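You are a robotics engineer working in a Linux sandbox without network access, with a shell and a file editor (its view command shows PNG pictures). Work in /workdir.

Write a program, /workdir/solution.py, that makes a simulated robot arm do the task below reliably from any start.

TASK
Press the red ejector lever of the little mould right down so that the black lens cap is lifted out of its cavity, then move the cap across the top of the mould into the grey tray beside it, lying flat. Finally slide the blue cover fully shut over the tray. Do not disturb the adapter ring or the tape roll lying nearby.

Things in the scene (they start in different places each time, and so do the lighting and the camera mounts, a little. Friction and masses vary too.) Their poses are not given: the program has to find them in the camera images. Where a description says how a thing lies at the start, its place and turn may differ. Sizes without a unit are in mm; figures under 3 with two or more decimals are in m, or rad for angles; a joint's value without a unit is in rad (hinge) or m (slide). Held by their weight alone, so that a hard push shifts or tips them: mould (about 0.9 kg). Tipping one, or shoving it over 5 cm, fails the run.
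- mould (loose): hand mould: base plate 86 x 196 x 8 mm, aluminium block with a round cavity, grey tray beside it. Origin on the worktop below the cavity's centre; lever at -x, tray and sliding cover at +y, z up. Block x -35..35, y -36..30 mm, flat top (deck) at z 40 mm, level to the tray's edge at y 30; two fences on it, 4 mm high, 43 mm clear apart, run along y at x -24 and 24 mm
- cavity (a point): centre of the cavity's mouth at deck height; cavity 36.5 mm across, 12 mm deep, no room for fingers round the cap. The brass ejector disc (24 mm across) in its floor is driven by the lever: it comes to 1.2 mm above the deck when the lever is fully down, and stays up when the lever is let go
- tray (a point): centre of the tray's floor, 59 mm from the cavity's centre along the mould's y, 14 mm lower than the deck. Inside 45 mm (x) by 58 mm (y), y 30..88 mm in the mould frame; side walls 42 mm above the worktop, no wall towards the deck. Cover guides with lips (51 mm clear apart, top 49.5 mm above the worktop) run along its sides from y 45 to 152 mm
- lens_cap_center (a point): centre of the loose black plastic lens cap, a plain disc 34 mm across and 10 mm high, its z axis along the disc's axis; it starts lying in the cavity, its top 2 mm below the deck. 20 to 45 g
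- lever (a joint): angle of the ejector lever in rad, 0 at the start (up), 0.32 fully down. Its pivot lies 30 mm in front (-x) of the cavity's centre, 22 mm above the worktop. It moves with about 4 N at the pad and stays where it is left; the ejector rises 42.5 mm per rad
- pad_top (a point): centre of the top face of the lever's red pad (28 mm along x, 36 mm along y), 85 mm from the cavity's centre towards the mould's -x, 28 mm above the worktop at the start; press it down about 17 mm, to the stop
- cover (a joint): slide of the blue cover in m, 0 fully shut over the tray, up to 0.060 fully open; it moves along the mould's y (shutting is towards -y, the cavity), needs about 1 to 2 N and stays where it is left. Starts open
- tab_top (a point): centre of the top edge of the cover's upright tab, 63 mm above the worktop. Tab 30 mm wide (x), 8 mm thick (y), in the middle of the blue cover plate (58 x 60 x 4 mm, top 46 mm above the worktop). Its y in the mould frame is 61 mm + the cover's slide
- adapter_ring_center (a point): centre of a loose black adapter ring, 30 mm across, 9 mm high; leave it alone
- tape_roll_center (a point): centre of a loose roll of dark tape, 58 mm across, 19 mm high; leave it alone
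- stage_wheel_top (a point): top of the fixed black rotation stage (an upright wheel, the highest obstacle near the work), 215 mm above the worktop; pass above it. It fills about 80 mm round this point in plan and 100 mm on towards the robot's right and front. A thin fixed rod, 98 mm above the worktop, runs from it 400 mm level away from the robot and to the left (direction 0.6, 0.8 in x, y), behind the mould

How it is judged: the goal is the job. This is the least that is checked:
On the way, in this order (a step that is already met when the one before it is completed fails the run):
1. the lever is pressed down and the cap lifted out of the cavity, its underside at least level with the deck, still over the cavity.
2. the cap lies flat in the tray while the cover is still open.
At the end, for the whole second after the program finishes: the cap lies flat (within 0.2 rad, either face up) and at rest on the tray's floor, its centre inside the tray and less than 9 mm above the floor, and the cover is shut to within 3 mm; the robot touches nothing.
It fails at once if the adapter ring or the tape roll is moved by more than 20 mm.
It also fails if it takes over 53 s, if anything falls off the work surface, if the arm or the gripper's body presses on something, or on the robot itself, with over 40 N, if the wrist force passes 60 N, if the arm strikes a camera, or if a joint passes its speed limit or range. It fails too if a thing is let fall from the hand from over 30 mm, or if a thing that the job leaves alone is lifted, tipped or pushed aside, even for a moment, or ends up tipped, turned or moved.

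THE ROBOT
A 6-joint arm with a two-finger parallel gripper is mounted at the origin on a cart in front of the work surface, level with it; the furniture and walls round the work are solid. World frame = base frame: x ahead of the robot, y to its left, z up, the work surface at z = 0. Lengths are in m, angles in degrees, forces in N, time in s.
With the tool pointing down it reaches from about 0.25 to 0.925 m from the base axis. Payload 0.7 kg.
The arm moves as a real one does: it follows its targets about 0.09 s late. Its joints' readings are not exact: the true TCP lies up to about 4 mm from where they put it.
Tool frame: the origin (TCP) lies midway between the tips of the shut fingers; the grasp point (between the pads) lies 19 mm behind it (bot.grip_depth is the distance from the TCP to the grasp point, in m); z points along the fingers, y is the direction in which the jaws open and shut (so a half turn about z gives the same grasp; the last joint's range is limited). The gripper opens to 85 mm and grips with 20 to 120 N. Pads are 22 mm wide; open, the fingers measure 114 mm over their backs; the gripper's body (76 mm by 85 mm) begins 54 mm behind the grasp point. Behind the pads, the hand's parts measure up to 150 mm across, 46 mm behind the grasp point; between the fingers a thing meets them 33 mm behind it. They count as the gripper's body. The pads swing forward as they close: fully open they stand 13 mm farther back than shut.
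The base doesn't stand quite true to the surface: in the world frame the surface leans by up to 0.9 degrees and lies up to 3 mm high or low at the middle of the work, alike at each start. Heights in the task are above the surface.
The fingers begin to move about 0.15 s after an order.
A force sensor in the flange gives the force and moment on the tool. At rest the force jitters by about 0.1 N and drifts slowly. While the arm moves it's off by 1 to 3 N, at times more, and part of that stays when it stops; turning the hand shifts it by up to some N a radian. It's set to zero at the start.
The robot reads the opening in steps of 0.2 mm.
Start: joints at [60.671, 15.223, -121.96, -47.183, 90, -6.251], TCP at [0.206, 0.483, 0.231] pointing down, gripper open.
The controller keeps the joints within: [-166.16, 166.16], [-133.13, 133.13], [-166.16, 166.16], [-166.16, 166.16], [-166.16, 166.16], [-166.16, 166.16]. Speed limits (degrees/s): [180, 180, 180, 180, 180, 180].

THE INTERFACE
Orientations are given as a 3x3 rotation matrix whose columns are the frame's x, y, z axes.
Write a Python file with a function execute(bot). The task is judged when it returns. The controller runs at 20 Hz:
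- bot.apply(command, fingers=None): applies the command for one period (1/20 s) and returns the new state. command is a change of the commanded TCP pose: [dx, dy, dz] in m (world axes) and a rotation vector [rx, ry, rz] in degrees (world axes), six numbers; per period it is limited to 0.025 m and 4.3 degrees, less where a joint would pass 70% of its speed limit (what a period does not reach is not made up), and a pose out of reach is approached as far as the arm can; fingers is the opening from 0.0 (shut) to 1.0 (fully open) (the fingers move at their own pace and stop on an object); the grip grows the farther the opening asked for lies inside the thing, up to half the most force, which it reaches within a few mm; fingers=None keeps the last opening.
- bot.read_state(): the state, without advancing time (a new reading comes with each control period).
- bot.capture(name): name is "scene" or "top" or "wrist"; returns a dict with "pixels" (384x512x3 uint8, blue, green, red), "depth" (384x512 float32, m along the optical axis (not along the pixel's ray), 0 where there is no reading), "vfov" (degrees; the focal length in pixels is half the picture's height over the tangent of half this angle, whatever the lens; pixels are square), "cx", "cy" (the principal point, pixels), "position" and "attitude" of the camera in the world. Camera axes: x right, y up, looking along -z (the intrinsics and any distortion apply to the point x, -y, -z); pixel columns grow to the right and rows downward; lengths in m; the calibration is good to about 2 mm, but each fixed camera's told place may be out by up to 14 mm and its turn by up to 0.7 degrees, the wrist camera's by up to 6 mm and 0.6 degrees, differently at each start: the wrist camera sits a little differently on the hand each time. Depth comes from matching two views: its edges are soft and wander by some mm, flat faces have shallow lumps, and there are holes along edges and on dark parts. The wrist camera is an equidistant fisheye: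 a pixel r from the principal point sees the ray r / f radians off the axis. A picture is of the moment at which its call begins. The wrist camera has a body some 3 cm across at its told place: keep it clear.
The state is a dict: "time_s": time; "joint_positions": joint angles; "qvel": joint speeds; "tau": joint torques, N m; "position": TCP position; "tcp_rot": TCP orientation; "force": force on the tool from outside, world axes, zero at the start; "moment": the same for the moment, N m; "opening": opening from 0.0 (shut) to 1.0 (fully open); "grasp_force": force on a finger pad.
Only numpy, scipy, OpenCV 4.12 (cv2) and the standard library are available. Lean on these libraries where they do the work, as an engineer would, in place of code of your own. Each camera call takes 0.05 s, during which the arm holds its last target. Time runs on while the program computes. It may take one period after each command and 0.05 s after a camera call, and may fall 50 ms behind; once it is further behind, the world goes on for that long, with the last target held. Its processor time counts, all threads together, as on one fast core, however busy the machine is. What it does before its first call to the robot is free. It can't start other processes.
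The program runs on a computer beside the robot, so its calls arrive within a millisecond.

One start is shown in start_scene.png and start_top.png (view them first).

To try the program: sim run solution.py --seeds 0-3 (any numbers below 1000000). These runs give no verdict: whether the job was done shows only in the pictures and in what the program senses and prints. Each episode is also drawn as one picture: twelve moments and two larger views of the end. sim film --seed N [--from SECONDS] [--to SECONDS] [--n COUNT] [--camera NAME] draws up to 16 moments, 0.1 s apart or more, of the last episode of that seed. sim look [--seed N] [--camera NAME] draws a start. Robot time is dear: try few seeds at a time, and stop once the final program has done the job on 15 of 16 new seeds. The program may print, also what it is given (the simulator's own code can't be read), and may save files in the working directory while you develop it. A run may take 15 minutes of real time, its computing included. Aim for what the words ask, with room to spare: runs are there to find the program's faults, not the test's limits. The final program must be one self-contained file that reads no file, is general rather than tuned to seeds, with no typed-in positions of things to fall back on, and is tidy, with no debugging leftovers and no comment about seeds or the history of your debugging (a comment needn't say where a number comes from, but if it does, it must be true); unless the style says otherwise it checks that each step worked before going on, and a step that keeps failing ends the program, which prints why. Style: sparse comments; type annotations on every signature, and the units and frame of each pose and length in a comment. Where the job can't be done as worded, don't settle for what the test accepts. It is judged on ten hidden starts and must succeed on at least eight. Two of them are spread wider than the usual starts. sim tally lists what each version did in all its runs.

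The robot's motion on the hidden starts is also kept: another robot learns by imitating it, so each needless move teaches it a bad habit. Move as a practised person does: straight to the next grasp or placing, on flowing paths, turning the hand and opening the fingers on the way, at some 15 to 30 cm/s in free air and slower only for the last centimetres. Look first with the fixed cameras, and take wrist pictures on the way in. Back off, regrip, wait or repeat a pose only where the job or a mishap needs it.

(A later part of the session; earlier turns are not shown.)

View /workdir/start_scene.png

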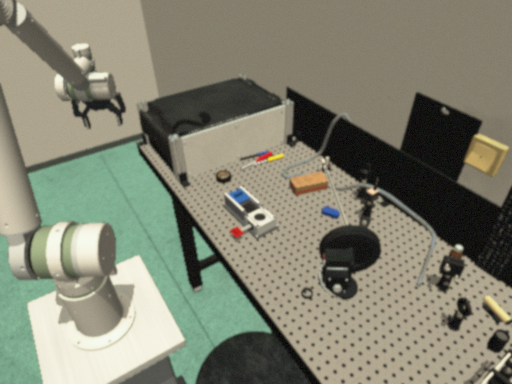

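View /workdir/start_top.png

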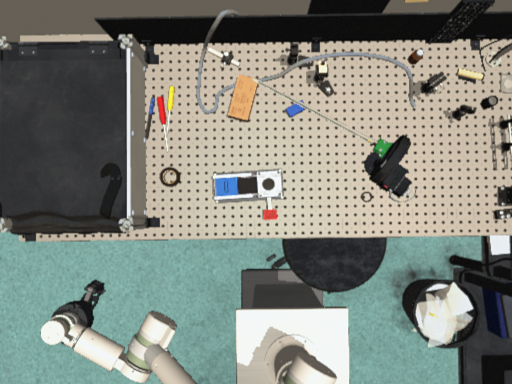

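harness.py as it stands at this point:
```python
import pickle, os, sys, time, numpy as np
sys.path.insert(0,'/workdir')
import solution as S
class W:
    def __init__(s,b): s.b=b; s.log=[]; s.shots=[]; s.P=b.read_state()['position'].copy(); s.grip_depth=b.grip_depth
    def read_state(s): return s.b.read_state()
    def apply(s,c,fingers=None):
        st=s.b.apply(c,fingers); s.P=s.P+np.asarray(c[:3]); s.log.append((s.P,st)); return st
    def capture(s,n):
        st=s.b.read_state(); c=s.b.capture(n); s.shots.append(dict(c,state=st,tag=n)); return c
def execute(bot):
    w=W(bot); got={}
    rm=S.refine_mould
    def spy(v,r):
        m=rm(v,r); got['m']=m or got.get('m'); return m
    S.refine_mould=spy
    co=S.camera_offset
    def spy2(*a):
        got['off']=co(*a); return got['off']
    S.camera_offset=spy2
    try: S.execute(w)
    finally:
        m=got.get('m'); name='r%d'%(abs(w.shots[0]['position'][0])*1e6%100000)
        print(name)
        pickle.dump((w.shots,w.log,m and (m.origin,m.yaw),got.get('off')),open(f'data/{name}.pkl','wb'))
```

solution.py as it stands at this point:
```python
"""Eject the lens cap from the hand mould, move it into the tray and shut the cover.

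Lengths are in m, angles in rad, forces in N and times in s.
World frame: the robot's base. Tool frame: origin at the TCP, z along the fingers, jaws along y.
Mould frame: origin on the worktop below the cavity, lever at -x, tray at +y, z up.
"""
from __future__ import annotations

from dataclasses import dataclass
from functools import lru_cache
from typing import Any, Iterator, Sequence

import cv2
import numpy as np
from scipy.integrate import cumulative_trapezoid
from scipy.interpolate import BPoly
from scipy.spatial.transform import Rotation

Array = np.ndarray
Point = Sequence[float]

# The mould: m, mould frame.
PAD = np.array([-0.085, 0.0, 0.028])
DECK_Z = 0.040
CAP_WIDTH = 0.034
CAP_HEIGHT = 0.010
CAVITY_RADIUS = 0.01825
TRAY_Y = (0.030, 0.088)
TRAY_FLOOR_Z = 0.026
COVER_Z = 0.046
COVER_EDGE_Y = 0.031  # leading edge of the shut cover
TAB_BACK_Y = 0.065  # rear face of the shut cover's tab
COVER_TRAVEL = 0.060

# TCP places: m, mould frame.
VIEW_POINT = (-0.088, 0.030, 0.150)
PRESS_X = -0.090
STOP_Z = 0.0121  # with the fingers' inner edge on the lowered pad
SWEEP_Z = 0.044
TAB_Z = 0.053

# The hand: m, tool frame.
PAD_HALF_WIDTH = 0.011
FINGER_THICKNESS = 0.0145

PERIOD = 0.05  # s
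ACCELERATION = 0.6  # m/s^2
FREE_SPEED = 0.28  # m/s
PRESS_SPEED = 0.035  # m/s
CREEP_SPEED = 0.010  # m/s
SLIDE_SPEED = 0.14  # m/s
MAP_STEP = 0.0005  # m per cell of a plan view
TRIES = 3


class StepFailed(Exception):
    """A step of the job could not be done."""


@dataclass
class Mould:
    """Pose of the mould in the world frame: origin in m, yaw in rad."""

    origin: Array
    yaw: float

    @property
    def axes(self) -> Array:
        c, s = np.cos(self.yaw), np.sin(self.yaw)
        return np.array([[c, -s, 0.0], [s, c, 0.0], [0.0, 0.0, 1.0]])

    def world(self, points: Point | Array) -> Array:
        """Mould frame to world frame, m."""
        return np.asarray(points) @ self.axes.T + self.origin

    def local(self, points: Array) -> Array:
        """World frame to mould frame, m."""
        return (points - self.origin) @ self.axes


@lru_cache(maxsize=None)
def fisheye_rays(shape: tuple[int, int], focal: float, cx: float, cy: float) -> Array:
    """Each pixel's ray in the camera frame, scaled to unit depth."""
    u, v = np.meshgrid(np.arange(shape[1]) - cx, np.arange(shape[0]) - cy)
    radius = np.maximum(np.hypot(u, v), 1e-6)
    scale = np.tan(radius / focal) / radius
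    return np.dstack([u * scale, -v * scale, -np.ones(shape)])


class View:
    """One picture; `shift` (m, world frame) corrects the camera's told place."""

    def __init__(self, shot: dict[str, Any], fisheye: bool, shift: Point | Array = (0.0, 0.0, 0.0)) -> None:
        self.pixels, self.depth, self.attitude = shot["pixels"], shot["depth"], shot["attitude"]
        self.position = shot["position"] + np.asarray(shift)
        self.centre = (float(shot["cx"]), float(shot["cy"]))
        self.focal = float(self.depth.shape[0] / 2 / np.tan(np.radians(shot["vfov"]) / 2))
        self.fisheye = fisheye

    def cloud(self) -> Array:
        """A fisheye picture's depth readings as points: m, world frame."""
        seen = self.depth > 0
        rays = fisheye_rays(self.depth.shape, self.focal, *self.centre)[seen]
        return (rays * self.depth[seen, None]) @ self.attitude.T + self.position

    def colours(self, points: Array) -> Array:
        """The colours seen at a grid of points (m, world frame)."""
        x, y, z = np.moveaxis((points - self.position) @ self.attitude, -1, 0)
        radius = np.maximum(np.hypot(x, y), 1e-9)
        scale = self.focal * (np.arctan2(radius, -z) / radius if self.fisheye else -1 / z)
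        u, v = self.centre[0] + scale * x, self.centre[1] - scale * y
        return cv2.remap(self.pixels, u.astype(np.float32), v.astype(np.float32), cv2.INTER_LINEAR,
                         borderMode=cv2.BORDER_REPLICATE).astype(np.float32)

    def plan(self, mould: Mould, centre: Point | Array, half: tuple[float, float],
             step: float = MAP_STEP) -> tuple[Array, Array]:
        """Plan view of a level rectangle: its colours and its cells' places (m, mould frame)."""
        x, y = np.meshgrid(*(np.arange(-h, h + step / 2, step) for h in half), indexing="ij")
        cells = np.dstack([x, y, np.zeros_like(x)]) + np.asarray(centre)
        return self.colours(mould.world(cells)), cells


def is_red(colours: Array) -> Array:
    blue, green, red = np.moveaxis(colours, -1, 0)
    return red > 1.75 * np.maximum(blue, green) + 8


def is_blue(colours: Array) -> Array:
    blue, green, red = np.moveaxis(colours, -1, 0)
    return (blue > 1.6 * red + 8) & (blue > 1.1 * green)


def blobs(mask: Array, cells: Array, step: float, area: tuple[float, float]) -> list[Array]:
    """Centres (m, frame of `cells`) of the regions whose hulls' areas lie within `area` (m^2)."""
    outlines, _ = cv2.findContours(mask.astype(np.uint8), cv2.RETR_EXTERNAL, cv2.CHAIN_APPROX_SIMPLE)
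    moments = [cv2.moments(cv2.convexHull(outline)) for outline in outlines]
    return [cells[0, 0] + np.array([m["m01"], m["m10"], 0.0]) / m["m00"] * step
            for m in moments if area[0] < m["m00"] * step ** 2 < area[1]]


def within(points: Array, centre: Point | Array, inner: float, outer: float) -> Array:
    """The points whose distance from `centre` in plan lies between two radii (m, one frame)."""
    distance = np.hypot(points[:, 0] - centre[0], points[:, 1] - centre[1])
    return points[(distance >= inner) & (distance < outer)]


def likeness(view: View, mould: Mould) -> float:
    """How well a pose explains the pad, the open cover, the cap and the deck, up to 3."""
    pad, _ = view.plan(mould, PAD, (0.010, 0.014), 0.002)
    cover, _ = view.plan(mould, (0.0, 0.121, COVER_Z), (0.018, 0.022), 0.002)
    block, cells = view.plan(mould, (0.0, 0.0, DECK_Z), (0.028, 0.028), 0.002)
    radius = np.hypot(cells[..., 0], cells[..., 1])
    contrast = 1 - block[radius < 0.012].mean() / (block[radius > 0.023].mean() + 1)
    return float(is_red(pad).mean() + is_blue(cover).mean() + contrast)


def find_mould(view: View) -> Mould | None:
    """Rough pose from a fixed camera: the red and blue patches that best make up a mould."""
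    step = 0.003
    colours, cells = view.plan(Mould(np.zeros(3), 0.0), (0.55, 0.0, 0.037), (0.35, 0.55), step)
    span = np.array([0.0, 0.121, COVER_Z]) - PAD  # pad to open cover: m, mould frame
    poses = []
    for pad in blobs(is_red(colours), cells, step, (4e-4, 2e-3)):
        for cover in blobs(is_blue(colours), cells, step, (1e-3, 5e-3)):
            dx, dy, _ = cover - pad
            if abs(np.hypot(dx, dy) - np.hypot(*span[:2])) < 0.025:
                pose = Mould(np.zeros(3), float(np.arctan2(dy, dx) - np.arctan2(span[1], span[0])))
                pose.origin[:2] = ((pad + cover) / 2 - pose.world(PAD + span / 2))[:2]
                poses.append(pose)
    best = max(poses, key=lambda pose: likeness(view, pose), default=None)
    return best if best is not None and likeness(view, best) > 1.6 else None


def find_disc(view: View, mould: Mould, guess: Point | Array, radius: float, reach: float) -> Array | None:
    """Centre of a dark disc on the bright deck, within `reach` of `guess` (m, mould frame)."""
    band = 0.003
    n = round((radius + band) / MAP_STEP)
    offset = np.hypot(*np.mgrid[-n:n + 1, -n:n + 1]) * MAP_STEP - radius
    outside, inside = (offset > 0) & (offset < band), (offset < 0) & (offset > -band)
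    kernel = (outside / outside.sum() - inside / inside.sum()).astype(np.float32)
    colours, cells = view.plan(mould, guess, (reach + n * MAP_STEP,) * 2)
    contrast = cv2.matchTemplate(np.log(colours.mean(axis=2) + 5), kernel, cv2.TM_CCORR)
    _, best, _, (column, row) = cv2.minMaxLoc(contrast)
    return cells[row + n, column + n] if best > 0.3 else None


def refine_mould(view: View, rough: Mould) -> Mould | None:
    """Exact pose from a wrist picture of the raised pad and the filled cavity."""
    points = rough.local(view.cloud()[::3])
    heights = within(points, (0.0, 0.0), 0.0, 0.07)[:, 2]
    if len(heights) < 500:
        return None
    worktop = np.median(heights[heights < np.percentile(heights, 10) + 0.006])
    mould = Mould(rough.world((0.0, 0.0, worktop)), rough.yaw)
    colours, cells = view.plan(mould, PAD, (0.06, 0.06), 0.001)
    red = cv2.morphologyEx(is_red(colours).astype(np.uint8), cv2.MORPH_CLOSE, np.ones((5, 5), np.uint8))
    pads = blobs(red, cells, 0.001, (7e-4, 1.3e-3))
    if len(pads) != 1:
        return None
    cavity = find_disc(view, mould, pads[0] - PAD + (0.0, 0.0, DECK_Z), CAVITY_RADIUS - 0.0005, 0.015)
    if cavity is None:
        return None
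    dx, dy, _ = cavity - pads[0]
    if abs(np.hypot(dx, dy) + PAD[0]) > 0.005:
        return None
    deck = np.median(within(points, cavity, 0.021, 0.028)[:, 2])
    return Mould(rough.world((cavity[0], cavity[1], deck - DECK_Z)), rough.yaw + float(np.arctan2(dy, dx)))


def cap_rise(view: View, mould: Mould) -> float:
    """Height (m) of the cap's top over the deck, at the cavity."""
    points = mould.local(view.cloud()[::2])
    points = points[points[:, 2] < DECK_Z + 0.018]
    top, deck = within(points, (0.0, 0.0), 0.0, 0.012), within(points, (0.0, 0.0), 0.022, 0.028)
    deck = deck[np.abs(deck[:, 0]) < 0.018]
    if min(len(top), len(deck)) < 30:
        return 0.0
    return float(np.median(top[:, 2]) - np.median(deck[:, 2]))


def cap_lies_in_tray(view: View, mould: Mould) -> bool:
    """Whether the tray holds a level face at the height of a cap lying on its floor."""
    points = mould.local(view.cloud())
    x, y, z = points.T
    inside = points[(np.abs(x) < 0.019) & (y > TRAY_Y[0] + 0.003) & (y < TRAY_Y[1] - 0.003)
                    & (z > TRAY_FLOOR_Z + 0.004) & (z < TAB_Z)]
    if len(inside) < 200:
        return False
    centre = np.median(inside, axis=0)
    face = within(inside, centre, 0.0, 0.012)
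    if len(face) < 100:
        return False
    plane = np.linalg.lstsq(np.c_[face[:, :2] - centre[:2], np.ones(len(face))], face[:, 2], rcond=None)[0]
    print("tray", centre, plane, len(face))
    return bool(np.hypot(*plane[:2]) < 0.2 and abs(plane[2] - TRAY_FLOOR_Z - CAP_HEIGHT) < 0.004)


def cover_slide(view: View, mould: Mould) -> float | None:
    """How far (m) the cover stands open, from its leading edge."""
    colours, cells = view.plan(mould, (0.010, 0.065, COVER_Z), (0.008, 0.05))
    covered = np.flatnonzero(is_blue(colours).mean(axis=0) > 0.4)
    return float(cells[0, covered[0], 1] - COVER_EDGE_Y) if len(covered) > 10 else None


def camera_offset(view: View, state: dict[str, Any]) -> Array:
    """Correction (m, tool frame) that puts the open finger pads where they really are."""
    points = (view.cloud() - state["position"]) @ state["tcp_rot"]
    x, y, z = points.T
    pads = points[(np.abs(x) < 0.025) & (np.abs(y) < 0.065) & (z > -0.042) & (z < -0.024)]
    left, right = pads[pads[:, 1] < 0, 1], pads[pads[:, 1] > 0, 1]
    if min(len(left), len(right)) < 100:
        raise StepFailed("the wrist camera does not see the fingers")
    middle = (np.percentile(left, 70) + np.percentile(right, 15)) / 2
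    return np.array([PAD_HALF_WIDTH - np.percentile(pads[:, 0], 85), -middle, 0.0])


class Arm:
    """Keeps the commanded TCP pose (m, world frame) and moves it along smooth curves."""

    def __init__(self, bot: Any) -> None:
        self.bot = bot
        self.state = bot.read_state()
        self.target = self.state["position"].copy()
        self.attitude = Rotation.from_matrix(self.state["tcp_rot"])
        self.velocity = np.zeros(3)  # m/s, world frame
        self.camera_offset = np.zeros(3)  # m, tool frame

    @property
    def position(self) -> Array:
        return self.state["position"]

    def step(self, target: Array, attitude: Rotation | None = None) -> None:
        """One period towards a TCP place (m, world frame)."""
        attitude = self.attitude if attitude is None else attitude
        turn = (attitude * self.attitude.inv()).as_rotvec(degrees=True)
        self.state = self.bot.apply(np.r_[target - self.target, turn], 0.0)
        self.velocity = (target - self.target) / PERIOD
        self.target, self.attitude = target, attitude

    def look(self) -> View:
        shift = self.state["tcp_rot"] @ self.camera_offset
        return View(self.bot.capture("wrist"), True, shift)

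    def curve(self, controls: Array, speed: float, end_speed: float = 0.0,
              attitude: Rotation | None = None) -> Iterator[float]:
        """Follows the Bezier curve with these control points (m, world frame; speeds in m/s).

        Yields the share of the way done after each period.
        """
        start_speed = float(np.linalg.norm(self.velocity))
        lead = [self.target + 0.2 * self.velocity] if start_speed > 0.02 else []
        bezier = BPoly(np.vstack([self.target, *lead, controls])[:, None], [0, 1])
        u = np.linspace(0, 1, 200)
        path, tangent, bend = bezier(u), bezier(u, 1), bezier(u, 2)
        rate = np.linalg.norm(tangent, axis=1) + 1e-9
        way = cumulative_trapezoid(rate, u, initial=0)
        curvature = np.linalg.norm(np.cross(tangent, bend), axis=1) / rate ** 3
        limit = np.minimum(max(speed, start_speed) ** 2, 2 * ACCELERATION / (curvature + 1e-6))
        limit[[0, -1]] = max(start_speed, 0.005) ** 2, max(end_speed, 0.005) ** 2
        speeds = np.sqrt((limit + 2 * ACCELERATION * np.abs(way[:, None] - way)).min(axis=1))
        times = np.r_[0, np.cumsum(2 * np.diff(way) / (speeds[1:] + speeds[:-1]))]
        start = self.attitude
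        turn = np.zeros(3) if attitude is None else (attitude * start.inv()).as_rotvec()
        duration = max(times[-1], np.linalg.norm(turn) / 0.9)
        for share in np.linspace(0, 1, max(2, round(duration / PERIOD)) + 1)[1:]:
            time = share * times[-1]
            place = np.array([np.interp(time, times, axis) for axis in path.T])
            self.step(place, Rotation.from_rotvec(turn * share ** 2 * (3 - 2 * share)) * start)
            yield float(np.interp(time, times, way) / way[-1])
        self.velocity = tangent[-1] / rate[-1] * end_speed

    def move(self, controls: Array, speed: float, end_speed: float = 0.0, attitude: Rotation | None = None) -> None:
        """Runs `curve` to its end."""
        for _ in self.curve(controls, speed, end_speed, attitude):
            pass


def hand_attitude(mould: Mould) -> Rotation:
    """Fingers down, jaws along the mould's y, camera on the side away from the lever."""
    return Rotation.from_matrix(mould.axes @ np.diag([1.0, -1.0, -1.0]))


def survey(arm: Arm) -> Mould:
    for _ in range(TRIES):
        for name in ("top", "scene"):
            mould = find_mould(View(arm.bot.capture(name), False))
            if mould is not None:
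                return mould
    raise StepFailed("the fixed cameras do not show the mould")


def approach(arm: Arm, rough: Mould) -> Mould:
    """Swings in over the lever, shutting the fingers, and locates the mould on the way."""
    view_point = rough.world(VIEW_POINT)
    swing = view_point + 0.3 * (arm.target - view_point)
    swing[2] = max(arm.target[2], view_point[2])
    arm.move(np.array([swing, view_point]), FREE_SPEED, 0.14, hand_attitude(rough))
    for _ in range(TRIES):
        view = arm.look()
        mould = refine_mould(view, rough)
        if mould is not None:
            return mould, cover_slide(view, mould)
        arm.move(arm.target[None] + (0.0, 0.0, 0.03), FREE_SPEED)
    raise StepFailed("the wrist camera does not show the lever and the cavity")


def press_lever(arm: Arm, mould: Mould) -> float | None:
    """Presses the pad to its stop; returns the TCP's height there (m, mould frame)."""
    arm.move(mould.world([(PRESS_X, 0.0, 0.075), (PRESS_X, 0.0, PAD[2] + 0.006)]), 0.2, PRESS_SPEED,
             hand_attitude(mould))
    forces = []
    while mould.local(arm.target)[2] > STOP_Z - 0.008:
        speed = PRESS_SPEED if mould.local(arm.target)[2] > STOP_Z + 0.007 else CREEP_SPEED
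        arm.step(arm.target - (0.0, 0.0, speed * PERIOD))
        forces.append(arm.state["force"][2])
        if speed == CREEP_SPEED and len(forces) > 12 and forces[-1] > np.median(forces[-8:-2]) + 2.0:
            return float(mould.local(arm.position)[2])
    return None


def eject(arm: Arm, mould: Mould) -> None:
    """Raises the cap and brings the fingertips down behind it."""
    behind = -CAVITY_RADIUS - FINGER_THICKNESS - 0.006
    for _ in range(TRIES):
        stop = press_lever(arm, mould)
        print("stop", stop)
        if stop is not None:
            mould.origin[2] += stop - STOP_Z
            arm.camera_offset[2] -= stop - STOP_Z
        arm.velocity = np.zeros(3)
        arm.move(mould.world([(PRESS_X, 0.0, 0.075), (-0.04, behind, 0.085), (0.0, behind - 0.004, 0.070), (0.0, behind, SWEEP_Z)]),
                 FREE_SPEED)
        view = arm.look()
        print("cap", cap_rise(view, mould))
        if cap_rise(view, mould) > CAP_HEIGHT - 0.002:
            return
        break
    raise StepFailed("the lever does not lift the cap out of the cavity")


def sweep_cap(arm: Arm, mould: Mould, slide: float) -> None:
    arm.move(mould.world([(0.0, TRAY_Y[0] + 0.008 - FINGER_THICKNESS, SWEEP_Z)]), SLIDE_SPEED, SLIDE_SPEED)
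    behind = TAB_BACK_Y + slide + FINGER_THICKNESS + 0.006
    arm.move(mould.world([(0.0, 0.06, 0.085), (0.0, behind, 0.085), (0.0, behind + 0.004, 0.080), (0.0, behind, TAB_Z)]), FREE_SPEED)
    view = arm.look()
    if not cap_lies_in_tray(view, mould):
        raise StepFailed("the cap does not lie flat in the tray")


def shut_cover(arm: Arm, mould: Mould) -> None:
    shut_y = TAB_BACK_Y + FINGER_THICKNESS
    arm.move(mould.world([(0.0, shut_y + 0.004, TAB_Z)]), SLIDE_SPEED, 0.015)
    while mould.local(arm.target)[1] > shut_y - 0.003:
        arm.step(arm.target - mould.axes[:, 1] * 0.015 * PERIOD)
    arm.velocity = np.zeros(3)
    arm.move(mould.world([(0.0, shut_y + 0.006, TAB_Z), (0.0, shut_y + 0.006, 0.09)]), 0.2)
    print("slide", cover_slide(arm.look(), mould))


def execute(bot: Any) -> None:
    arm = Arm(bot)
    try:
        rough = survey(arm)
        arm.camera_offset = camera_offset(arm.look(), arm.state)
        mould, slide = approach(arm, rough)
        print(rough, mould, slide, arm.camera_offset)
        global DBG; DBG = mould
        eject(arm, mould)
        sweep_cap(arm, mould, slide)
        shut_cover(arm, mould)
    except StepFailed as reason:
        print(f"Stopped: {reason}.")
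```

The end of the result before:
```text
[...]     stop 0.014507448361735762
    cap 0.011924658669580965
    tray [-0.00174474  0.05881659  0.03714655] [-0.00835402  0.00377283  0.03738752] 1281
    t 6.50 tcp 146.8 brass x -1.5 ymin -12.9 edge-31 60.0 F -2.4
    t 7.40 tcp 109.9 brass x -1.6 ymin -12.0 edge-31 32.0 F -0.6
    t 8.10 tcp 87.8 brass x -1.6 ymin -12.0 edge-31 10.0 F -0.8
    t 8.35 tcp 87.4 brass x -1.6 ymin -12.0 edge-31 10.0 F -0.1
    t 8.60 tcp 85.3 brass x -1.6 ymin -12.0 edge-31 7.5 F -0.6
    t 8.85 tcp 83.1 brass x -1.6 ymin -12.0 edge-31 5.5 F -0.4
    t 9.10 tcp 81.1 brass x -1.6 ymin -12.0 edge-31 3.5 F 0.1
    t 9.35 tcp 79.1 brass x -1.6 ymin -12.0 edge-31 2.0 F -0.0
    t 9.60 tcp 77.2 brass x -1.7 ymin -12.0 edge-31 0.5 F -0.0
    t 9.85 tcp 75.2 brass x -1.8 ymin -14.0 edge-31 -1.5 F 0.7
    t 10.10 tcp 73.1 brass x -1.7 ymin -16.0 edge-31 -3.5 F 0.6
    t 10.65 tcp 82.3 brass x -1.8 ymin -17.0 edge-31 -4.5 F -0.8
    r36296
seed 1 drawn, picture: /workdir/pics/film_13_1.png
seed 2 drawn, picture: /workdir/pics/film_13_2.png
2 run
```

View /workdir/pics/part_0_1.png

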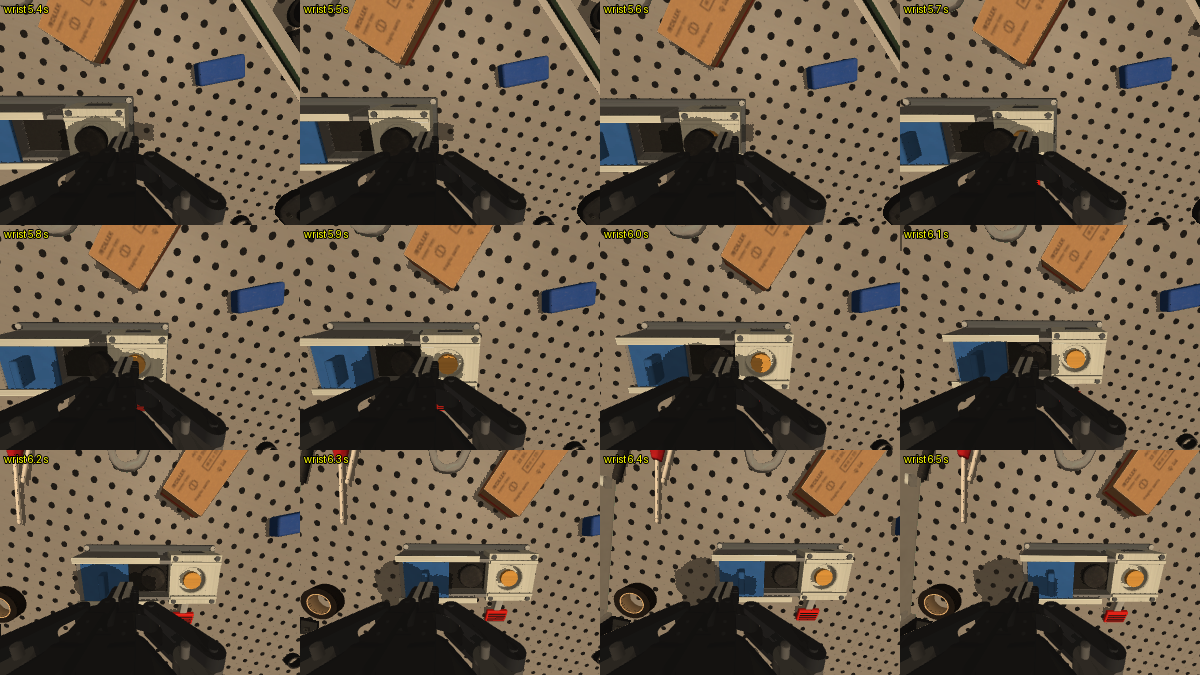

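```bash
cd /workdir; cat > lean.py <<'E'
import pickle,glob,numpy as np,solution as S
for f in glob.glob('data/r*.pkl'):
    shots,log,m,off=pickle.load(open(f,'rb')); M=S.Mould(*m)
    w=[c for c in shots if c['tag']=='wrist']
    for c in w[1:3]:
        P=S.View(c,True,c['state']['tcp_rot']@off).cloud()-M.origin
        P=P[(abs(P[:,2])<.008)&(np.hypot(P[:,0],P[:,1])<.15)]
        print(f,np.linalg.lstsq(np.c_[P[:,:2],np.ones(len(P))],P[:,2],rcond=None)[0].round(4),(M.origin*1000).round(1))
for k in range(6):
    c=pickle.load(open(f'data/g{k}.pkl','rb'))['top']
    f=192/np.tan(np.radians(c['vfov'])/2); u,v=np.meshgrid(np.arange(512)-c['cx'],np.arange(384)-c['cy'])
    P=((np.dstack([u/f,-v/f,-np.ones_like(u)])*c['depth'][...,None])@c['attitude'].T+c['position']).reshape(-1,3)
    P=P[(abs(P[:,0]-.55)<.17)&(abs(P[:,1])<.35)]; P=P[abs(P[:,2]-np.median(P[:,2]))<.012]
    print(np.linalg.lstsq(np.c_[P[:,:2]-[.55,.1],np.ones(len(P))],P[:,2],rcond=None)[0].round(4))
E
python3 lean.py
```

```text
data/r42828.pkl [-0.0075  0.0146 -0.0005] [ 6.032e+02  1.030e+02 -6.000e-01]
data/r42828.pkl [-0.0123  0.0147  0.0005] [ 6.032e+02  1.030e+02 -6.000e-01]
data/r52999.pkl [-0.0044  0.0194 -0.0005] [5.889e+02 8.930e+01 3.000e-01]
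data/r52999.pkl [-0.0077  0.0237  0.0011] [5.889e+02 8.930e+01 3.000e-01]
data/r36296.pkl [-0.0059  0.0084 -0.0007] [519.7 108.3   1.4]
data/r36296.pkl [-0.0129  0.0147  0.0006] [519.7 108.3   1.4]
[-0.0027  0.0031  0.0016]
[0.0031 0.0086 0.0131]
[ 0.0029  0.0085 -0.0032]
[-0.0012  0.0067  0.0016]
[-0.0036  0.0056 -0.0091]
[-0.0008  0.0054 -0.0103]
```

```bash
cd /workdir; cat > solution.py <<'E'
"""Eject the lens cap from the hand mould, slide it into the tray and shut the cover.

All three are done with the shut fingertips. Units: m, rad, N, s.
World frame: the robot's base. Tool frame: origin at the TCP, z along the fingers, jaws along y.
Mould frame: origin on the worktop below the cavity, lever at -x, tray at +y, z up.
"""
from __future__ import annotations

from dataclasses import dataclass
from functools import lru_cache
from typing import Any, Sequence

import cv2
import numpy as np
from scipy.integrate import cumulative_trapezoid
from scipy.interpolate import BPoly
from scipy.spatial.transform import Rotation

Array = np.ndarray
Point = Sequence[float] | Array

# The mould: m, mould frame.
PAD = np.array([-0.085, 0.0, 0.028])
OPEN_COVER = np.array([0.0, 0.119, 0.046])  # centre of its top face
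DECK_Z = 0.040
CAVITY_RADIUS = 0.01825
EJECTOR_RADIUS = 0.012
EJECTOR_Z = 0.0412  # raised
CAP_HEIGHT = 0.010
TRAY_Y = (0.030, 0.088)
TRAY_FLOOR_Z = 0.026
COVER_EDGE_Y = 0.031  # leading edge of the shut cover
TAB_BACK_Y = 0.065  # rear face of the shut cover's tab

# TCP places: m, mould frame.
VIEW_POINT = (-0.094, 0.025, 0.155)
PRESS_X = -0.090
STOP_Z = 0.0121  # on the fully lowered pad
SWEEP_Z = 0.0445
TAB_Z = (0.057, 0.051)  # at the start and at the end of the cover's travel

# The hand: m, tool frame.
PAD_HALF_WIDTH = 0.011
FINGERTIP = 0.0126  # from the TCP to the back of a shut fingertip

# Speeds: m/s.
FREE_SPEED = 0.28
NEAR_SPEED = 0.20
SWEEP_SPEED = 0.14
COVER_SPEED = 0.055  # a much faster cover drags the mould along
PRESS_SPEED = 0.035
CREEP_SPEED = 0.009

PERIOD = 0.05  # s
ACCELERATION = 0.6  # m/s^2
TURN_RATE = 0.9  # rad/s
MAP_STEP = 0.0005  # m per cell of a plan view
TRIES = 3


class StepFailed(Exception):
    """A step of the job could not be done."""


@dataclass
class Mould:
    """The mould's origin (m) and yaw (rad) in the world frame, and how far its cover is open (m)."""

    origin: Array
    yaw: float
    slide: float = 0.0

    @property
    def axes(self) -> Array:
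        return Rotation.from_euler("z", self.yaw).as_matrix()

    def world(self, points: Point | Sequence[Point]) -> Array:
        """Mould frame to world frame, m."""
        return np.asarray(points) @ self.axes.T + self.origin

    def local(self, points: Array) -> Array:
        """World frame to mould frame, m."""
        return (points - self.origin) @ self.axes


@lru_cache(maxsize=None)
def fisheye_rays(shape: tuple[int, int], focal: float, cx: float, cy: float) -> Array:
    """Each pixel's ray in the camera frame, scaled to unit depth."""
    u, v = np.meshgrid(np.arange(shape[1]) - cx, np.arange(shape[0]) - cy)
    radius = np.maximum(np.hypot(u, v), 1e-6)
    scale = np.tan(radius / focal) / radius
    return np.dstack([u * scale, -v * scale, -np.ones(shape)])


class View:
    """One picture; `shift` (m, world frame) corrects the camera's told place."""

    def __init__(self, shot: dict[str, Any], fisheye: bool, shift: Point = (0.0, 0.0, 0.0)) -> None:
        self.pixels, self.depth, self.attitude = shot["pixels"], shot["depth"], shot["attitude"]
        self.position = shot["position"] + np.asarray(shift)  # m, world frame
        self.centre = (float(shot["cx"]), float(shot["cy"]))  # pixels
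        self.focal = float(self.depth.shape[0] / 2 / np.tan(np.radians(shot["vfov"]) / 2))  # pixels
        self.fisheye = fisheye

    def cloud(self) -> Array:
        """Every other depth reading of a fisheye picture as a point: m, world frame."""
        rays = fisheye_rays(self.depth.shape, self.focal, *self.centre)[:, ::2]
        depth = self.depth[:, ::2]
        return (rays * depth[..., None])[depth > 0] @ self.attitude.T + self.position

    def plan(self, mould: Mould, centre: Point, half: tuple[float, float],
             step: float = MAP_STEP) -> tuple[Array, Array]:
        """Plan view of a level rectangle: its colours and its cells' places (all in m, mould frame)."""
        x, y = np.meshgrid(*(np.arange(-h, h + step / 2, step) for h in half), indexing="ij")
        cells = np.dstack([x, y, np.zeros_like(x)]) + np.asarray(centre)
        right, up, back = np.moveaxis((mould.world(cells) - self.position) @ self.attitude, -1, 0)
        radius = np.maximum(np.hypot(right, up), 1e-9)
        scale = self.focal * (np.arctan2(radius, -back) / radius if self.fisheye else -1 / back)
        u, v = np.float32([self.centre[0] + scale * right, self.centre[1] - scale * up])
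        colours = cv2.remap(self.pixels, u, v, cv2.INTER_LINEAR, borderMode=cv2.BORDER_REPLICATE)
        return colours.astype(np.float32), cells


def is_red(colours: Array) -> Array:
    blue, green, red = np.moveaxis(colours, -1, 0)
    return red > 1.75 * np.maximum(blue, green) + 8


def is_blue(colours: Array) -> Array:
    blue, green, red = np.moveaxis(colours, -1, 0)
    return (blue > 1.5 * red + 8) & (blue > 1.1 * green)


def is_brass(colours: Array) -> Array:
    blue, green, red = np.moveaxis(colours, -1, 0)
    return (red > 1.5 * blue + 8) & (green > 1.25 * blue)


def patches(mask: Array, cells: Array, area: tuple[float, float]) -> list[Array]:
    """The cells (m, their own frame) of each region whose area lies within `area` (m^2)."""
    closed = cv2.morphologyEx(mask.astype(np.uint8), cv2.MORPH_CLOSE, np.ones((3, 3), np.uint8))
    count, labels, stats, _ = cv2.connectedComponentsWithStats(closed)
    areas = stats[:, cv2.CC_STAT_AREA] * (cells[1, 0, 0] - cells[0, 0, 0]) ** 2
    return [cells[labels == k] for k in range(1, count) if area[0] < areas[k] < area[1]]


def within(points: Array, centre: Point, inner: float, outer: float) -> Array:
    """The points whose distance from `centre` in plan lies between two radii (m, all in one frame)."""
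    distance = np.hypot(points[:, 0] - centre[0], points[:, 1] - centre[1])
    return points[(distance >= inner) & (distance < outer)]


def likeness(view: View, mould: Mould) -> float:
    """How well a pose explains the pad, the open cover and the dark cap in the deck: up to 3."""
    pad, _ = view.plan(mould, PAD, (0.010, 0.014), 0.002)
    cover, _ = view.plan(mould, OPEN_COVER, (0.018, 0.022), 0.002)
    block, cells = view.plan(mould, (0.0, 0.0, DECK_Z), (0.028, 0.028), 0.002)
    radius = np.hypot(cells[..., 0], cells[..., 1])
    contrast = 1 - block[radius < 0.012].mean() / (block[radius > 0.023].mean() + 1)
    return float(is_red(pad).mean() + is_blue(cover).mean() + contrast)


def find_mould(view: View) -> Mould | None:
    """Rough pose from a fixed camera: the red and blue patches that best make up a mould."""
    middle, span = (OPEN_COVER + PAD) / 2, OPEN_COVER - PAD  # m, mould frame
    # The worktop within the arm's reach: m, world frame.
    colours, cells = view.plan(Mould(np.zeros(3), 0.0), (0.55, 0.0, middle[2]), (0.35, 0.55), 0.003)
    covers = [patch.mean(axis=0) for patch in patches(is_blue(colours), cells, (1e-3, 5e-3))]
    poses = []
    for pad in (patch.mean(axis=0) for patch in patches(is_red(colours), cells, (4e-4, 2e-3))):
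        for cover in covers:
            dx, dy, _ = cover - pad
            if abs(np.hypot(dx, dy) - np.hypot(*span[:2])) < 0.025:
                pose = Mould(np.zeros(3), float(np.arctan2(dy, dx) - np.arctan2(span[1], span[0])))
                pose.origin = (pad + cover) / 2 - pose.world(middle)
                poses.append(pose)
    best = max(poses, key=lambda pose: likeness(view, pose), default=None)
    return best if best is not None and likeness(view, best) > 1.8 else None


def find_cavity(view: View, mould: Mould, guess: Point) -> Array | None:
    """Centre of the dark, filled cavity in the bright deck near `guess` (m, mould frame)."""
    radius, band, reach = CAVITY_RADIUS - 0.0005, 0.003, 0.015  # m
    n = round((radius + band) / MAP_STEP)
    offset = np.hypot(*np.mgrid[-n:n + 1, -n:n + 1]) * MAP_STEP - radius
    outside, inside = (offset > 0) & (offset < band), (offset < 0) & (offset > -band)
    kernel = (outside / outside.sum() - inside / inside.sum()).astype(np.float32)
    colours, cells = view.plan(mould, guess, (reach + n * MAP_STEP,) * 2)
    contrast = cv2.matchTemplate(np.log(colours.mean(axis=2) + 5), kernel, cv2.TM_CCORR)
    _, best, _, (column, row) = cv2.minMaxLoc(contrast)
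    return cells[row + n, column + n] if best > 0.25 else None


def cover_slide(view: View, mould: Mould) -> float | None:
    """How far (m) the cover stands open, from its leading edge."""
    colours, cells = view.plan(mould, (0.010, 0.065, OPEN_COVER[2]), (0.008, 0.05))
    covered = np.flatnonzero(is_blue(colours).mean(axis=0) > 0.4)
    return float(cells[0, covered[0], 1] - COVER_EDGE_Y) if len(covered) > 10 else None


def refine_mould(view: View, rough: Mould) -> Mould | None:
    """Exact pose from a wrist picture of the raised pad, the filled cavity and the cover."""
    points = within(rough.local(view.cloud()), (0.0, 0.0), 0.0, 0.09)
    if len(points) < 1000:
        return None
    heights = points[:, 2]
    worktop = np.median(heights[heights < np.percentile(heights, 10) + 0.006])
    level = Mould(rough.world((0.0, 0.0, worktop)), rough.yaw)
    colours, cells = view.plan(level, PAD, (0.06, 0.06), 0.001)
    pads = patches(is_red(colours), cells, (6e-4, 1.4e-3))
    if len(pads) != 1:
        return None
    pad = pads[0].mean(axis=0)
    cavity = find_cavity(view, level, pad - PAD + (0.0, 0.0, DECK_Z))
    if cavity is None:
        return None
    dx, dy, _ = cavity - pad
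    rim = within(points, cavity, 0.021, 0.028)
    if abs(np.hypot(dx, dy) + PAD[0]) > 0.005 or len(rim) < 50:
        return None
    origin = rough.world((cavity[0], cavity[1], np.median(rim[:, 2]) - DECK_Z))
    mould = Mould(origin, rough.yaw + float(np.arctan2(dy, dx)))
    slide = cover_slide(view, mould)
    return None if slide is None else Mould(mould.origin, mould.yaw, slide)


def track_mould(view: View, mould: Mould) -> bool:
    """Updates the mould's place from its bare brass ejector, and the slide; whether both were seen."""
    colours, cells = view.plan(mould, (0.0, -0.012, EJECTOR_Z), (0.024, 0.040))
    discs = patches(is_brass(colours), cells, (3e-4, 8e-4))
    if len(discs) == 1:
        # The camera is at +x and +y, so the disc's side does not blur its -x and -y edges.
        edges = np.percentile(discs[0][:, :2], 0.3, axis=0)
        mould.origin = mould.world((*(edges + EJECTOR_RADIUS - MAP_STEP), 0.0))
    slide = cover_slide(view, mould)
    if slide is not None:
        mould.slide = slide
    return len(discs) == 1 and slide is not None


def cap_is_raised(view: View, mould: Mould) -> bool:
    """Whether the cap's top stands a whole cap's height over the deck beside it."""
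    points = mould.local(view.cloud())
    points = points[(np.abs(points[:, 0]) < 0.018) & (np.abs(points[:, 2] - DECK_Z) < 0.018)]
    top, deck = within(points, (0.0, 0.0), 0.0, 0.012), within(points, (0.0, 0.0), 0.023, 0.029)
    deck = deck[(deck[:, 0] > 0) & (deck[:, 1] > -0.021)]  # clear of the fingers
    if min(len(top), len(deck)) < 20:
        return False
    return bool(np.median(top[:, 2]) - np.median(deck[:, 2]) > CAP_HEIGHT)


def cap_lies_in_tray(view: View, mould: Mould) -> bool:
    """Whether the tray holds a level face at the height of a cap lying on its floor."""
    points = mould.local(view.cloud())
    x, y, z = points.T
    far_end = min(TRAY_Y[1], COVER_EDGE_Y + mould.slide)  # m, mould frame
    raised = points[(np.abs(x) < 0.019) & (y > TRAY_Y[0] + 0.003) & (y < far_end - 0.004)
                    & (z > TRAY_FLOOR_Z + 0.004) & (z < TRAY_FLOOR_Z + 0.040)]
    if len(raised) < 100:
        return False
    centre = np.median(raised, axis=0)
    face = within(raised, centre, 0.0, 0.011)
    if len(face) < 50:
        return False
    plane, *_ = np.linalg.lstsq(np.c_[face[:, :2] - centre[:2], np.ones(len(face))], face[:, 2], rcond=None)
    return bool(np.hypot(*plane[:2]) < 0.15 and abs(plane[2] - TRAY_FLOOR_Z - CAP_HEIGHT) < 0.004)


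def camera_offset(view: View, state: dict[str, Any]) -> Array:
    """Correction (m, tool frame) that puts the open finger pads where they really are."""
    points = (view.cloud() - state["position"]) @ state["tcp_rot"]
    x, y, z = points.T
    pads = points[(np.abs(x) < 0.025) & (np.abs(y) < 0.065) & (z > -0.042) & (z < -0.024)]
    left, right = pads[pads[:, 1] < 0, 1], pads[pads[:, 1] > 0, 1]
    if min(len(left), len(right)) < 50:
        raise StepFailed("the wrist camera does not see the fingers")
    middle = (np.percentile(left, 70) + np.percentile(right, 15)) / 2  # between the inner faces
    return np.array([PAD_HALF_WIDTH - np.percentile(pads[:, 0], 85), -middle, 0.0])


class Arm:
    """Keeps the commanded TCP pose and moves it along smooth curves, with the fingers shut."""

    def __init__(self, bot: Any) -> None:
        self.bot = bot
        self.state = bot.read_state()
        self.target = self.state["position"].copy()  # m, world frame
        self.attitude = Rotation.from_matrix(self.state["tcp_rot"])  # tool frame in the world frame
        self.velocity = np.zeros(3)  # m/s, world frame
        self.camera_offset = np.zeros(3)  # m, tool frame
        self.upward_forces: list[float] = []  # N, one per period

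    def step(self, target: Array, attitude: Rotation | None = None) -> None:
        """One period towards a TCP place (m, world frame)."""
        attitude = self.attitude if attitude is None else attitude
        turn = (attitude * self.attitude.inv()).as_rotvec(degrees=True)
        self.state = self.bot.apply(np.r_[target - self.target, turn], 0.0)
        self.target, self.attitude = target, attitude
        self.upward_forces.append(float(self.state["force"][2]))

    def look(self) -> View:
        return View(self.bot.capture("wrist"), True, self.state["tcp_rot"] @ self.camera_offset)

    def move(self, controls: Array, speed: float, end_speed: float = 0.0, attitude: Rotation | None = None) -> None:
        """Flows on along a Bezier curve with these further control points (m, world frame; m/s)."""
        start_speed = float(np.linalg.norm(self.velocity))
        lead = [self.target + 0.15 * self.velocity] if start_speed > 0 else []
        bezier = BPoly(np.vstack([self.target, *lead, controls])[:, None], [0, 1])
        u = np.linspace(0, 1, 200)
        path, tangent, bend = bezier(u), bezier(u, 1), bezier(u, 2)
        rate = np.linalg.norm(tangent, axis=1) + 1e-9
        way = cumulative_trapezoid(rate, u, initial=0)
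        curvature = np.linalg.norm(np.cross(tangent, bend), axis=1) / rate ** 3
        # Squared speed limits along the way, then the fastest profile that accelerates gently under them.
        limits = np.minimum(speed ** 2, 2 * ACCELERATION / (curvature + 1e-6))
        limits[[0, -1]] = max(start_speed, 0.005) ** 2, max(end_speed, 0.005) ** 2
        speeds = np.sqrt((limits + 2 * ACCELERATION * np.abs(way[:, None] - way)).min(axis=1))
        times = np.r_[0, np.cumsum(2 * np.diff(way) / (speeds[1:] + speeds[:-1]))]
        start = self.attitude
        turn = np.zeros(3) if attitude is None else (attitude * start.inv()).as_rotvec()
        duration = max(times[-1], np.linalg.norm(turn) / TURN_RATE)
        for share in np.linspace(0, 1, max(2, round(duration / PERIOD)) + 1)[1:]:
            place = np.array([np.interp(share * times[-1], times, axis) for axis in path.T])
            self.step(place, Rotation.from_rotvec(turn * share ** 2 * (3 - 2 * share)) * start)
        self.velocity = tangent[-1] / rate[-1] * end_speed


def hand_attitude(mould: Mould) -> Rotation:
    """Fingers down, jaws along the mould's y, camera on the side away from the lever."""
    return Rotation.from_matrix(mould.axes @ np.diag([1.0, -1.0, -1.0]))


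def survey(arm: Arm) -> Mould:
    for name in ("top", "scene") * TRIES:
        mould = find_mould(View(arm.bot.capture(name), False))
        if mould is not None:
            return mould
    raise StepFailed("the fixed cameras do not show the mould")


def approach(arm: Arm, rough: Mould) -> Mould:
    """Swings in over the lever and locates the mould on the way down."""
    view_point = rough.world(VIEW_POINT)
    swing = view_point + 0.15 * (arm.target - view_point)
    swing[2] = arm.target[2]
    arm.move(np.array([swing, view_point]), FREE_SPEED, 0.15, hand_attitude(rough))
    for _ in range(TRIES):
        mould = refine_mould(arm.look(), rough)
        if mould is not None:
            return mould
        arm.move(np.array([arm.target + (0.0, 0.0, 0.04)]), NEAR_SPEED)
    raise StepFailed("the wrist camera does not show the lever, the cavity and the cover")


def press_to_stop(arm: Arm, mould: Mould, margin: float) -> float | None:
    """Pushes down until the force exceeds the lever's own by `margin` (N).

    Returns the TCP's height at the stop (m, mould frame), or None if no stop was felt.
    """
    forces = arm.upward_forces
    free = np.median(forces[-8:])
    slow_z, touched = STOP_Z + 0.003, False  # m, mould frame
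    arm.velocity = np.zeros(3)
    while (z := mould.local(arm.target)[2]) > STOP_Z - 0.009 and forces[-1] < free + 15:
        arm.step(arm.target - (0.0, 0.0, PERIOD * (PRESS_SPEED if z > slow_z else CREEP_SPEED)))
        height = float(mould.local(arm.state["position"])[2])
        if not touched and min(forces[-2:]) > free + 2:
            slow_z, touched = height - 0.0095, True
        elif touched and z <= slow_z and forces[-1] > np.median(forces[-7:-2]) + margin:
            return height
    return None


def eject_cap(arm: Arm, mould: Mould) -> None:
    """Presses the lever right down and brings the fingertips down behind the raised cap."""
    behind = -CAVITY_RADIUS - FINGERTIP - 0.007  # m, mould frame
    over_pad = [(PRESS_X, 0.0, 0.075), (PRESS_X, 0.0, PAD[2] + 0.006)]  # m, mould frame
    for attempt in range(TRIES):
        rise = [(0.0, behind, 0.085)] if attempt else []
        arm.move(mould.world(rise + over_pad), NEAR_SPEED, PRESS_SPEED, hand_attitude(mould))
        stop = press_to_stop(arm, mould, 2.0 + attempt)
        if stop is not None and abs(stop - STOP_Z) < 0.007:
            # Touch gives the height better than the camera does.
            mould.origin[2] += stop - STOP_Z
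            arm.camera_offset[2] -= stop - STOP_Z
        arm.move(mould.world([(PRESS_X, 0.0, 0.075), (-0.04, behind, 0.085), (0.0, behind - 0.004, 0.070),
                              (0.0, behind, SWEEP_Z)]), FREE_SPEED)
        if cap_is_raised(arm.look(), mould):
            return
    raise StepFailed("the lever does not lift the cap out of the cavity")


def sweep_cap(arm: Arm, mould: Mould) -> None:
    """Slides the cap off the deck into the tray and carries on over the tab, to behind it."""
    start = mould.local(arm.target)
    for attempt in range(TRIES):
        behind = TAB_BACK_Y + mould.slide + FINGERTIP + 0.007  # m, mould frame
        if attempt:
            arm.move(mould.world([(0.0, behind + 0.005, 0.115), (0.0, start[1], 0.115), start]), FREE_SPEED)
        end = TRAY_Y[0] + 0.007 + 0.005 * attempt - FINGERTIP  # m, mould frame
        arm.move(mould.world([(0.0, end, SWEEP_Z)]), SWEEP_SPEED, SWEEP_SPEED)
        arm.move(mould.world([(0.0, behind - 0.085, 0.085), (0.0, behind, 0.085), (0.0, behind + 0.004, 0.080),
                              (0.0, behind, TAB_Z[0])]), FREE_SPEED)
        for _ in range(2):
            view = arm.look()
            track_mould(view, mould)
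            if cap_lies_in_tray(view, mould):
                return
    raise StepFailed("the cap does not lie flat in the tray")


def shut_cover(arm: Arm, mould: Mould) -> None:
    """Pushes the tab home. The mould slips before the stop can be felt, so this goes by eye.

    The fingertips sink as they push, so that their friction holds the mould down.
    """
    shut_y = TAB_BACK_Y + FINGERTIP  # m, mould frame
    arm.move(mould.world([(0.0, shut_y + mould.slide / 2, np.mean(TAB_Z))]), COVER_SPEED, COVER_SPEED)
    track_mould(arm.look(), mould)
    for attempt in range(TRIES):
        arm.move(mould.world([(0.0, shut_y - 0.001 * (1 + attempt), TAB_Z[1])]), COVER_SPEED / (1 + attempt))
        for _ in range(2):
            arm.step(arm.target)
        if track_mould(arm.look(), mould) and mould.slide < 0.0012:
            return
    raise StepFailed(f"the cover is not seen to shut ({mould.slide * 1000:.1f} mm left)")


def withdraw(arm: Arm, mould: Mould) -> None:
    """Lifts the fingertips clear, a little back from whatever they pushed towards -y."""
    back = arm.target + 0.006 * mould.axes[:, 1]
    arm.move(np.array([back, back + (0.0, 0.0, 0.04)]), NEAR_SPEED)


def execute(bot: Any) -> None:
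    arm = Arm(bot)
    try:
        rough = survey(arm)
        arm.camera_offset = camera_offset(arm.look(), arm.state)
        mould = approach(arm, rough)
        eject_cap(arm, mould)
        sweep_cap(arm, mould)
        shut_cover(arm, mould)
        withdraw(arm, mould)
        print(f"Done: the cap lies flat in the tray and the cover is shut (slide {mould.slide * 1000:.1f} mm).")
    except StepFailed as reason:
        print(f"Stopped: {reason}.")
E
cat > t2.py <<'E'
import pickle,glob,numpy as np,solution as S,time,copy
np.set_printoptions(precision=1,suppress=True,linewidth=200)
for k in range(6):
    d=pickle.load(open(f'data/g{k}.pkl','rb'))
    for n in('top','scene'):
        v=S.View(d[n],False); m=S.find_mould(v); print(k,n,m and (m.origin*1000,round(np.degrees(m.yaw),1),round(S.likeness(v,m),2)))
for f in glob.glob('data/r*.pkl'):
    shots,log,m,off=pickle.load(open(f,'rb')); M=S.Mould(*m)
    w=[c for c in shots if c['tag']=='wrist']; V=[S.View(c,True,c['state']['tcp_rot']@off) for c in w]
    print(f,S.camera_offset(S.View(w[0],True),w[0]['state'])*1e3,off*1e3)
    t=time.process_time(); m=S.refine_mould(V[1],S.find_mould(S.View(shots[0],False))); print(M.local(m.origin)*1e3,np.degrees(m.yaw-M.yaw),m.slide,time.process_time()-t)
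    print([S.cap_is_raised(v,M) for v in V[1:4]],[S.cap_lies_in_tray(v,m) for v in V[1:4]])
    for v in V[3:]:
        print('   ',S.track_mould(v,m),M.local(m.origin)*1e3,round(m.slide*1e3,1))
E
OMP_NUM_THREADS=1 python3 t2.py
```

```text
0 top (array([508.9, 103.4,   0. ]), np.float64(2.6), 2.74)
0 scene (array([504.9, 110.7,   0. ]), np.float64(2.6), 2.62)
1 top (array([534.7, 113.3,   0. ]), np.float64(-15.7), 2.75)
1 scene None
2 top (array([595.1, 113.7,   0. ]), np.float64(15.7), 2.74)
2 scene None
3 top (array([597.6,  85.8,   0. ]), np.float64(-19.9), 2.75)
3 scene None
4 top (array([479.3,  96.9,   0. ]), np.float64(-16.8), 2.72)
4 scene (array([483.4,  98. ,   0. ]), np.float64(-13.0), 2.44)
5 top (array([577.2,  74.9,   0. ]), np.float64(-10.4), 2.73)
5 scene (array([576.9,  70.3,   0. ]), np.float64(-8.0), 2.65)
data/r42828.pkl [1.  3.1 0. ] [1.  3.1 1.6]
[ 0.3 -0.2  0. ] -0.2806208606361297 0.05300000000000006 0.049129867000000105
[False, True, False] [False, False, True]
    True [-0.7 -1.7  0. ] 53.0
    True [-0.7 -1.7  0. ] 53.0
    True [-0.7 -2.2  0. ] 34.0
    True [-1.2 -2.2  0. ] 12.0
    True [-1.2 -2.2  0. ] 12.0
    True [-1.2 -2.2  0. ] 9.5
    True [-1.2 -2.2  0. ] 7.5
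    True [-1.2 -2.2  0. ] 5.5
    True [-1.2 -2.2  0. ] 3.5
    True [-1.2 -2.2  0. ] 1.5
    True [-1.2 -2.7  0. ] 1.0
    True [-1.3 -4.7  0. ] 1.0
    True [-1.3 -5.2  0. ] 0.5
data/r52999.pkl [ 1.9 -3.   0. ] [ 1.9 -3.   1. ]
[-0.1 -0.2  0. ] -0.2422141612260562 0.058000000000000065 0.03776606300000007
[False, True, False] [False, False, True]
    True [-0.6 -2.6  0. ] 58.5
    True [-1.1 -3.1  0. ] 3.5
data/r36296.pkl [ 3.3 -1.7  0. ] [ 3.3 -1.7 -2.4]
[-0.1  0.3 -0. ] 0.04541988297774746 0.059000000000000066 0.03683371600000007
[False, True, False] [False, False, True]
    True [-2.4 -1.2 -0. ] 61.0
    True [-2.4 -1.5 -0. ] 61.5
    True [-2.4 -1.  -0. ] 33.0
    True [-2.4 -0.5 -0. ] 10.5
    True [-2.4 -0.5 -0. ] 10.0
    True [-2.4 -0.5 -0. ] 8.0
    True [-2.4 -0.5 -0. ] 6.0
    True [-2.4 -0.5 -0. ] 4.0
    True [-2.4 -0.5 -0. ] 2.5
    True [-2.4 -0.5 -0. ] 1.0
    True [-2.4 -2.5 -0. ] 1.0
    True [-2.4 -4.5 -0. ] 0.5
    True [-2.4 -5.7 -0. ] 1.0
```

```bash
cd /workdir; python3 - <<'E'
s=open('solution.py').read()
s=s.replace("edges + EJECTOR_RADIUS - MAP_STEP","edges + EJECTOR_RADIUS")
s=s.replace('''        eject_cap(arm, mould)
        sweep_cap(arm, mould)
        shut_cover(arm, mould)
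        withdraw(arm, mould)
''','''        try:
            eject_cap(arm, mould)
            sweep_cap(arm, mould)
            shut_cover(arm, mould)
        finally:
            withdraw(arm, mould)
''')
open('solution.py','w').write(s)
E
cat > exp3.py <<'E'
import sys; sys.path.insert(0,'/workdir')
import harness, solution as S, numpy as np
tm=S.track_mould; wd=S.withdraw; ps=S.press_to_stop
def track(v,m):
    o=m.origin.copy(); r=tm(v,m); print('track',r,((m.origin-o)@m.axes*1e3).round(1),round(m.slide*1e3,1)); return r
def press(a,m,g):
    r=ps(a,m,g); print('stop',r,np.round(a.upward_forces[-26:],1)); return r
def withdraw(arm,M):
    L=arm.bot.log; fy=[(s['force']@M.axes)[1] for _,s in L[-22:-4]]
    F=[]
    for _ in range(14): arm.step(arm.target-M.axes[:,1]*.0005); F.append((arm.state['force']@M.axes)[1])
    G=[]
    for _ in range(14): arm.step(arm.target+M.axes[:,1]*.0005); G.append((arm.state['force']@M.axes)[1])
    b=np.mean(G[7:]); print('cover %.2f mould %.2f'%(np.mean(fy)-b,np.mean(F[6:])-b))
    wd(arm,M)
S.track_mould=track;S.withdraw=withdraw;S.press_to_stop=press
execute=harness.execute
E
sim run exp3.py --seeds 3-8
```

```text
seed 3: ran (10.9 s)
  peaks (forces smoothed over 0.04 s; joint_speed as a share of its limit): {'wrist_N': 8.58, 'joint_speed': 0.31}
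  printed:
    stop 0.008860432749608124 [-2.  -2.5 -2.4 -0.9 -0.5  0.2 -0.7 -1.1 -0.8  5.3  5.   5.2  5.   4.5
      4.7  4.1  4.   4.5  4.3  5.   4.5  4.4  4.   4.4  4.3  7. ]
    track True [ 1.5 -0.5  0. ] 53.5
    track True [-0.5  0.   0. ] 32.0
    track True [-0.2 -0.5  0. ] 0.0
    cover 1.29 mould 2.79
    Done: the cap lies flat in the tray and the cover is shut (slide 0.0 mm).
    r50583
seed 4: ran (10.9 s)
  peaks (forces smoothed over 0.04 s; joint_speed as a share of its limit): {'wrist_N': 8.93, 'joint_speed': 0.31}
  printed:
    stop 0.017364677754987023 [-1.3  1.1 -1.  -0.4 -0.1  1.  -0.2  2.9  6.1  5.9  6.7  5.8  5.2  4.7
      5.4  5.9  5.3  4.9  6.3  6.3  5.6  5.8  5.3  5.5  5.5  7.7]
    track True [ 0.  -2.5  0. ] 59.5
    track True [-0.5  0.   0. ] 35.5
    track True [-0.5 -0.5  0. ] 0.0
    cover 1.37 mould 2.73
    Done: the cap lies flat in the tray and the cover is shut (slide 0.0 mm).
    r46626
seed 5: ran (11.0 s)
  peaks (forces smoothed over 0.04 s; joint_speed as a share of its limit): {'wrist_N': 8.51, 'joint_speed': 0.24}
  printed:
    stop 0.014214356396524328 [ 1.2 -0.4  0.1 -0.5 -0.3  0.2  0.1 -0.4  0.7  5.7  6.8  6.9  7.6  6.4
      5.2  5.1  4.2  4.7  5.3  4.5  5.4  5.2  5.2  5.3  5.   8.6]
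    track True [0.5 0.  0. ] 55.0
    track True [0.  0.5 0. ] 32.0
    track True [ 0.  -1.5  0. ] 0.5
    cover 1.00 mould 2.67
    Done: the cap lies flat in the tray and the cover is shut (slide 0.5 mm).
    r23715
seed 6: ran (11.6 s)
  peaks (forces smoothed over 0.04 s; joint_speed as a share of its limit): {'wrist_N': 8.67, 'joint_speed': 0.27}
  printed:
    stop 0.0073119419006510405 [ 0.1  0.8  0.8  1.2  0.7 -0.2  4.6  5.3  5.5  5.6  5.6  4.3  5.   4.3
      5.   5.2  5.2  5.   5.2  5.1  5.6  5.4  4.9  4.7  4.7  7.9]
    track True [ 0.5 -1.   0. ] 51.5
    track True [-0.  0.  0.] 31.5
    track True [-0.2 -0.5  0. ] 0.0
    cover 1.34 mould 4.03
    Done: the cap lies flat in the tray and the cover is shut (slide 0.0 mm).
    r27989
seed 7: ran (11.7 s)
  peaks (forces smoothed over 0.04 s; joint_speed as a share of its limit): {'wrist_N': 9.09, 'joint_speed': 0.24}
  printed:
    stop 0.012558577701533262 [-0.1  0.1  0.1  0.2  1.4  0.4  0.7  0.6  0.1  6.   6.2  5.5  4.6  5.2
      6.   5.2  5.7  5.3  6.   6.   5.7  5.5  5.3  5.4  4.7  8. ]
    track True [-0.  -3.5  0. ] 61.5
    track True [-0.5  0.5  0. ] 35.0
    track True [ 0.  -2.5  0. ] 1.5
    track True [-0.5 -3.   0. ] 1.5
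    track True [-0. -4.  0.] 1.0
    cover 2.36 mould 2.97
    Done: the cap lies flat in the tray and the cover is shut (slide 1.0 mm).
    r42131
seed 8: ran (11.35 s)
  peaks (forces smoothed over 0.04 s; joint_speed as a share of its limit): {'wrist_N': 8.5, 'joint_speed': 0.28}
  printed:
    stop 0.009596065480469046 [-0.2  0.3  0.1  0.4 -0.2 -0.3 -0.4  4.8  5.8  5.6  5.4  5.8  5.9  5.3
      4.9  5.2  5.   5.1  5.3  5.4  5.4  4.7  5.   4.9  5.1  7.4]
    track True [-1.5  1.   0. ] 53.5
    track True [ 0.  -0.1  0. ] 32.0
    track True [ 0.5 -1.   0. ] 0.5
    cover 0.79 mould 1.75
    Done: the cap lies flat in the tray and the cover is shut (slide 0.5 mm).
    r22408
seed 3 drawn, picture: /workdir/pics/film_19_3.png
seed 4 drawn, picture: /workdir/pics/film_19_4.png
seed 5 drawn, picture: /workdir/pics/film_19_5.png
seed 6 drawn, picture: /workdir/pics/film_19_6.png
seed 7 drawn, picture: /workdir/pics/film_19_7.png
seed 8 drawn, picture: /workdir/pics/film_19_8.png
6 run
```

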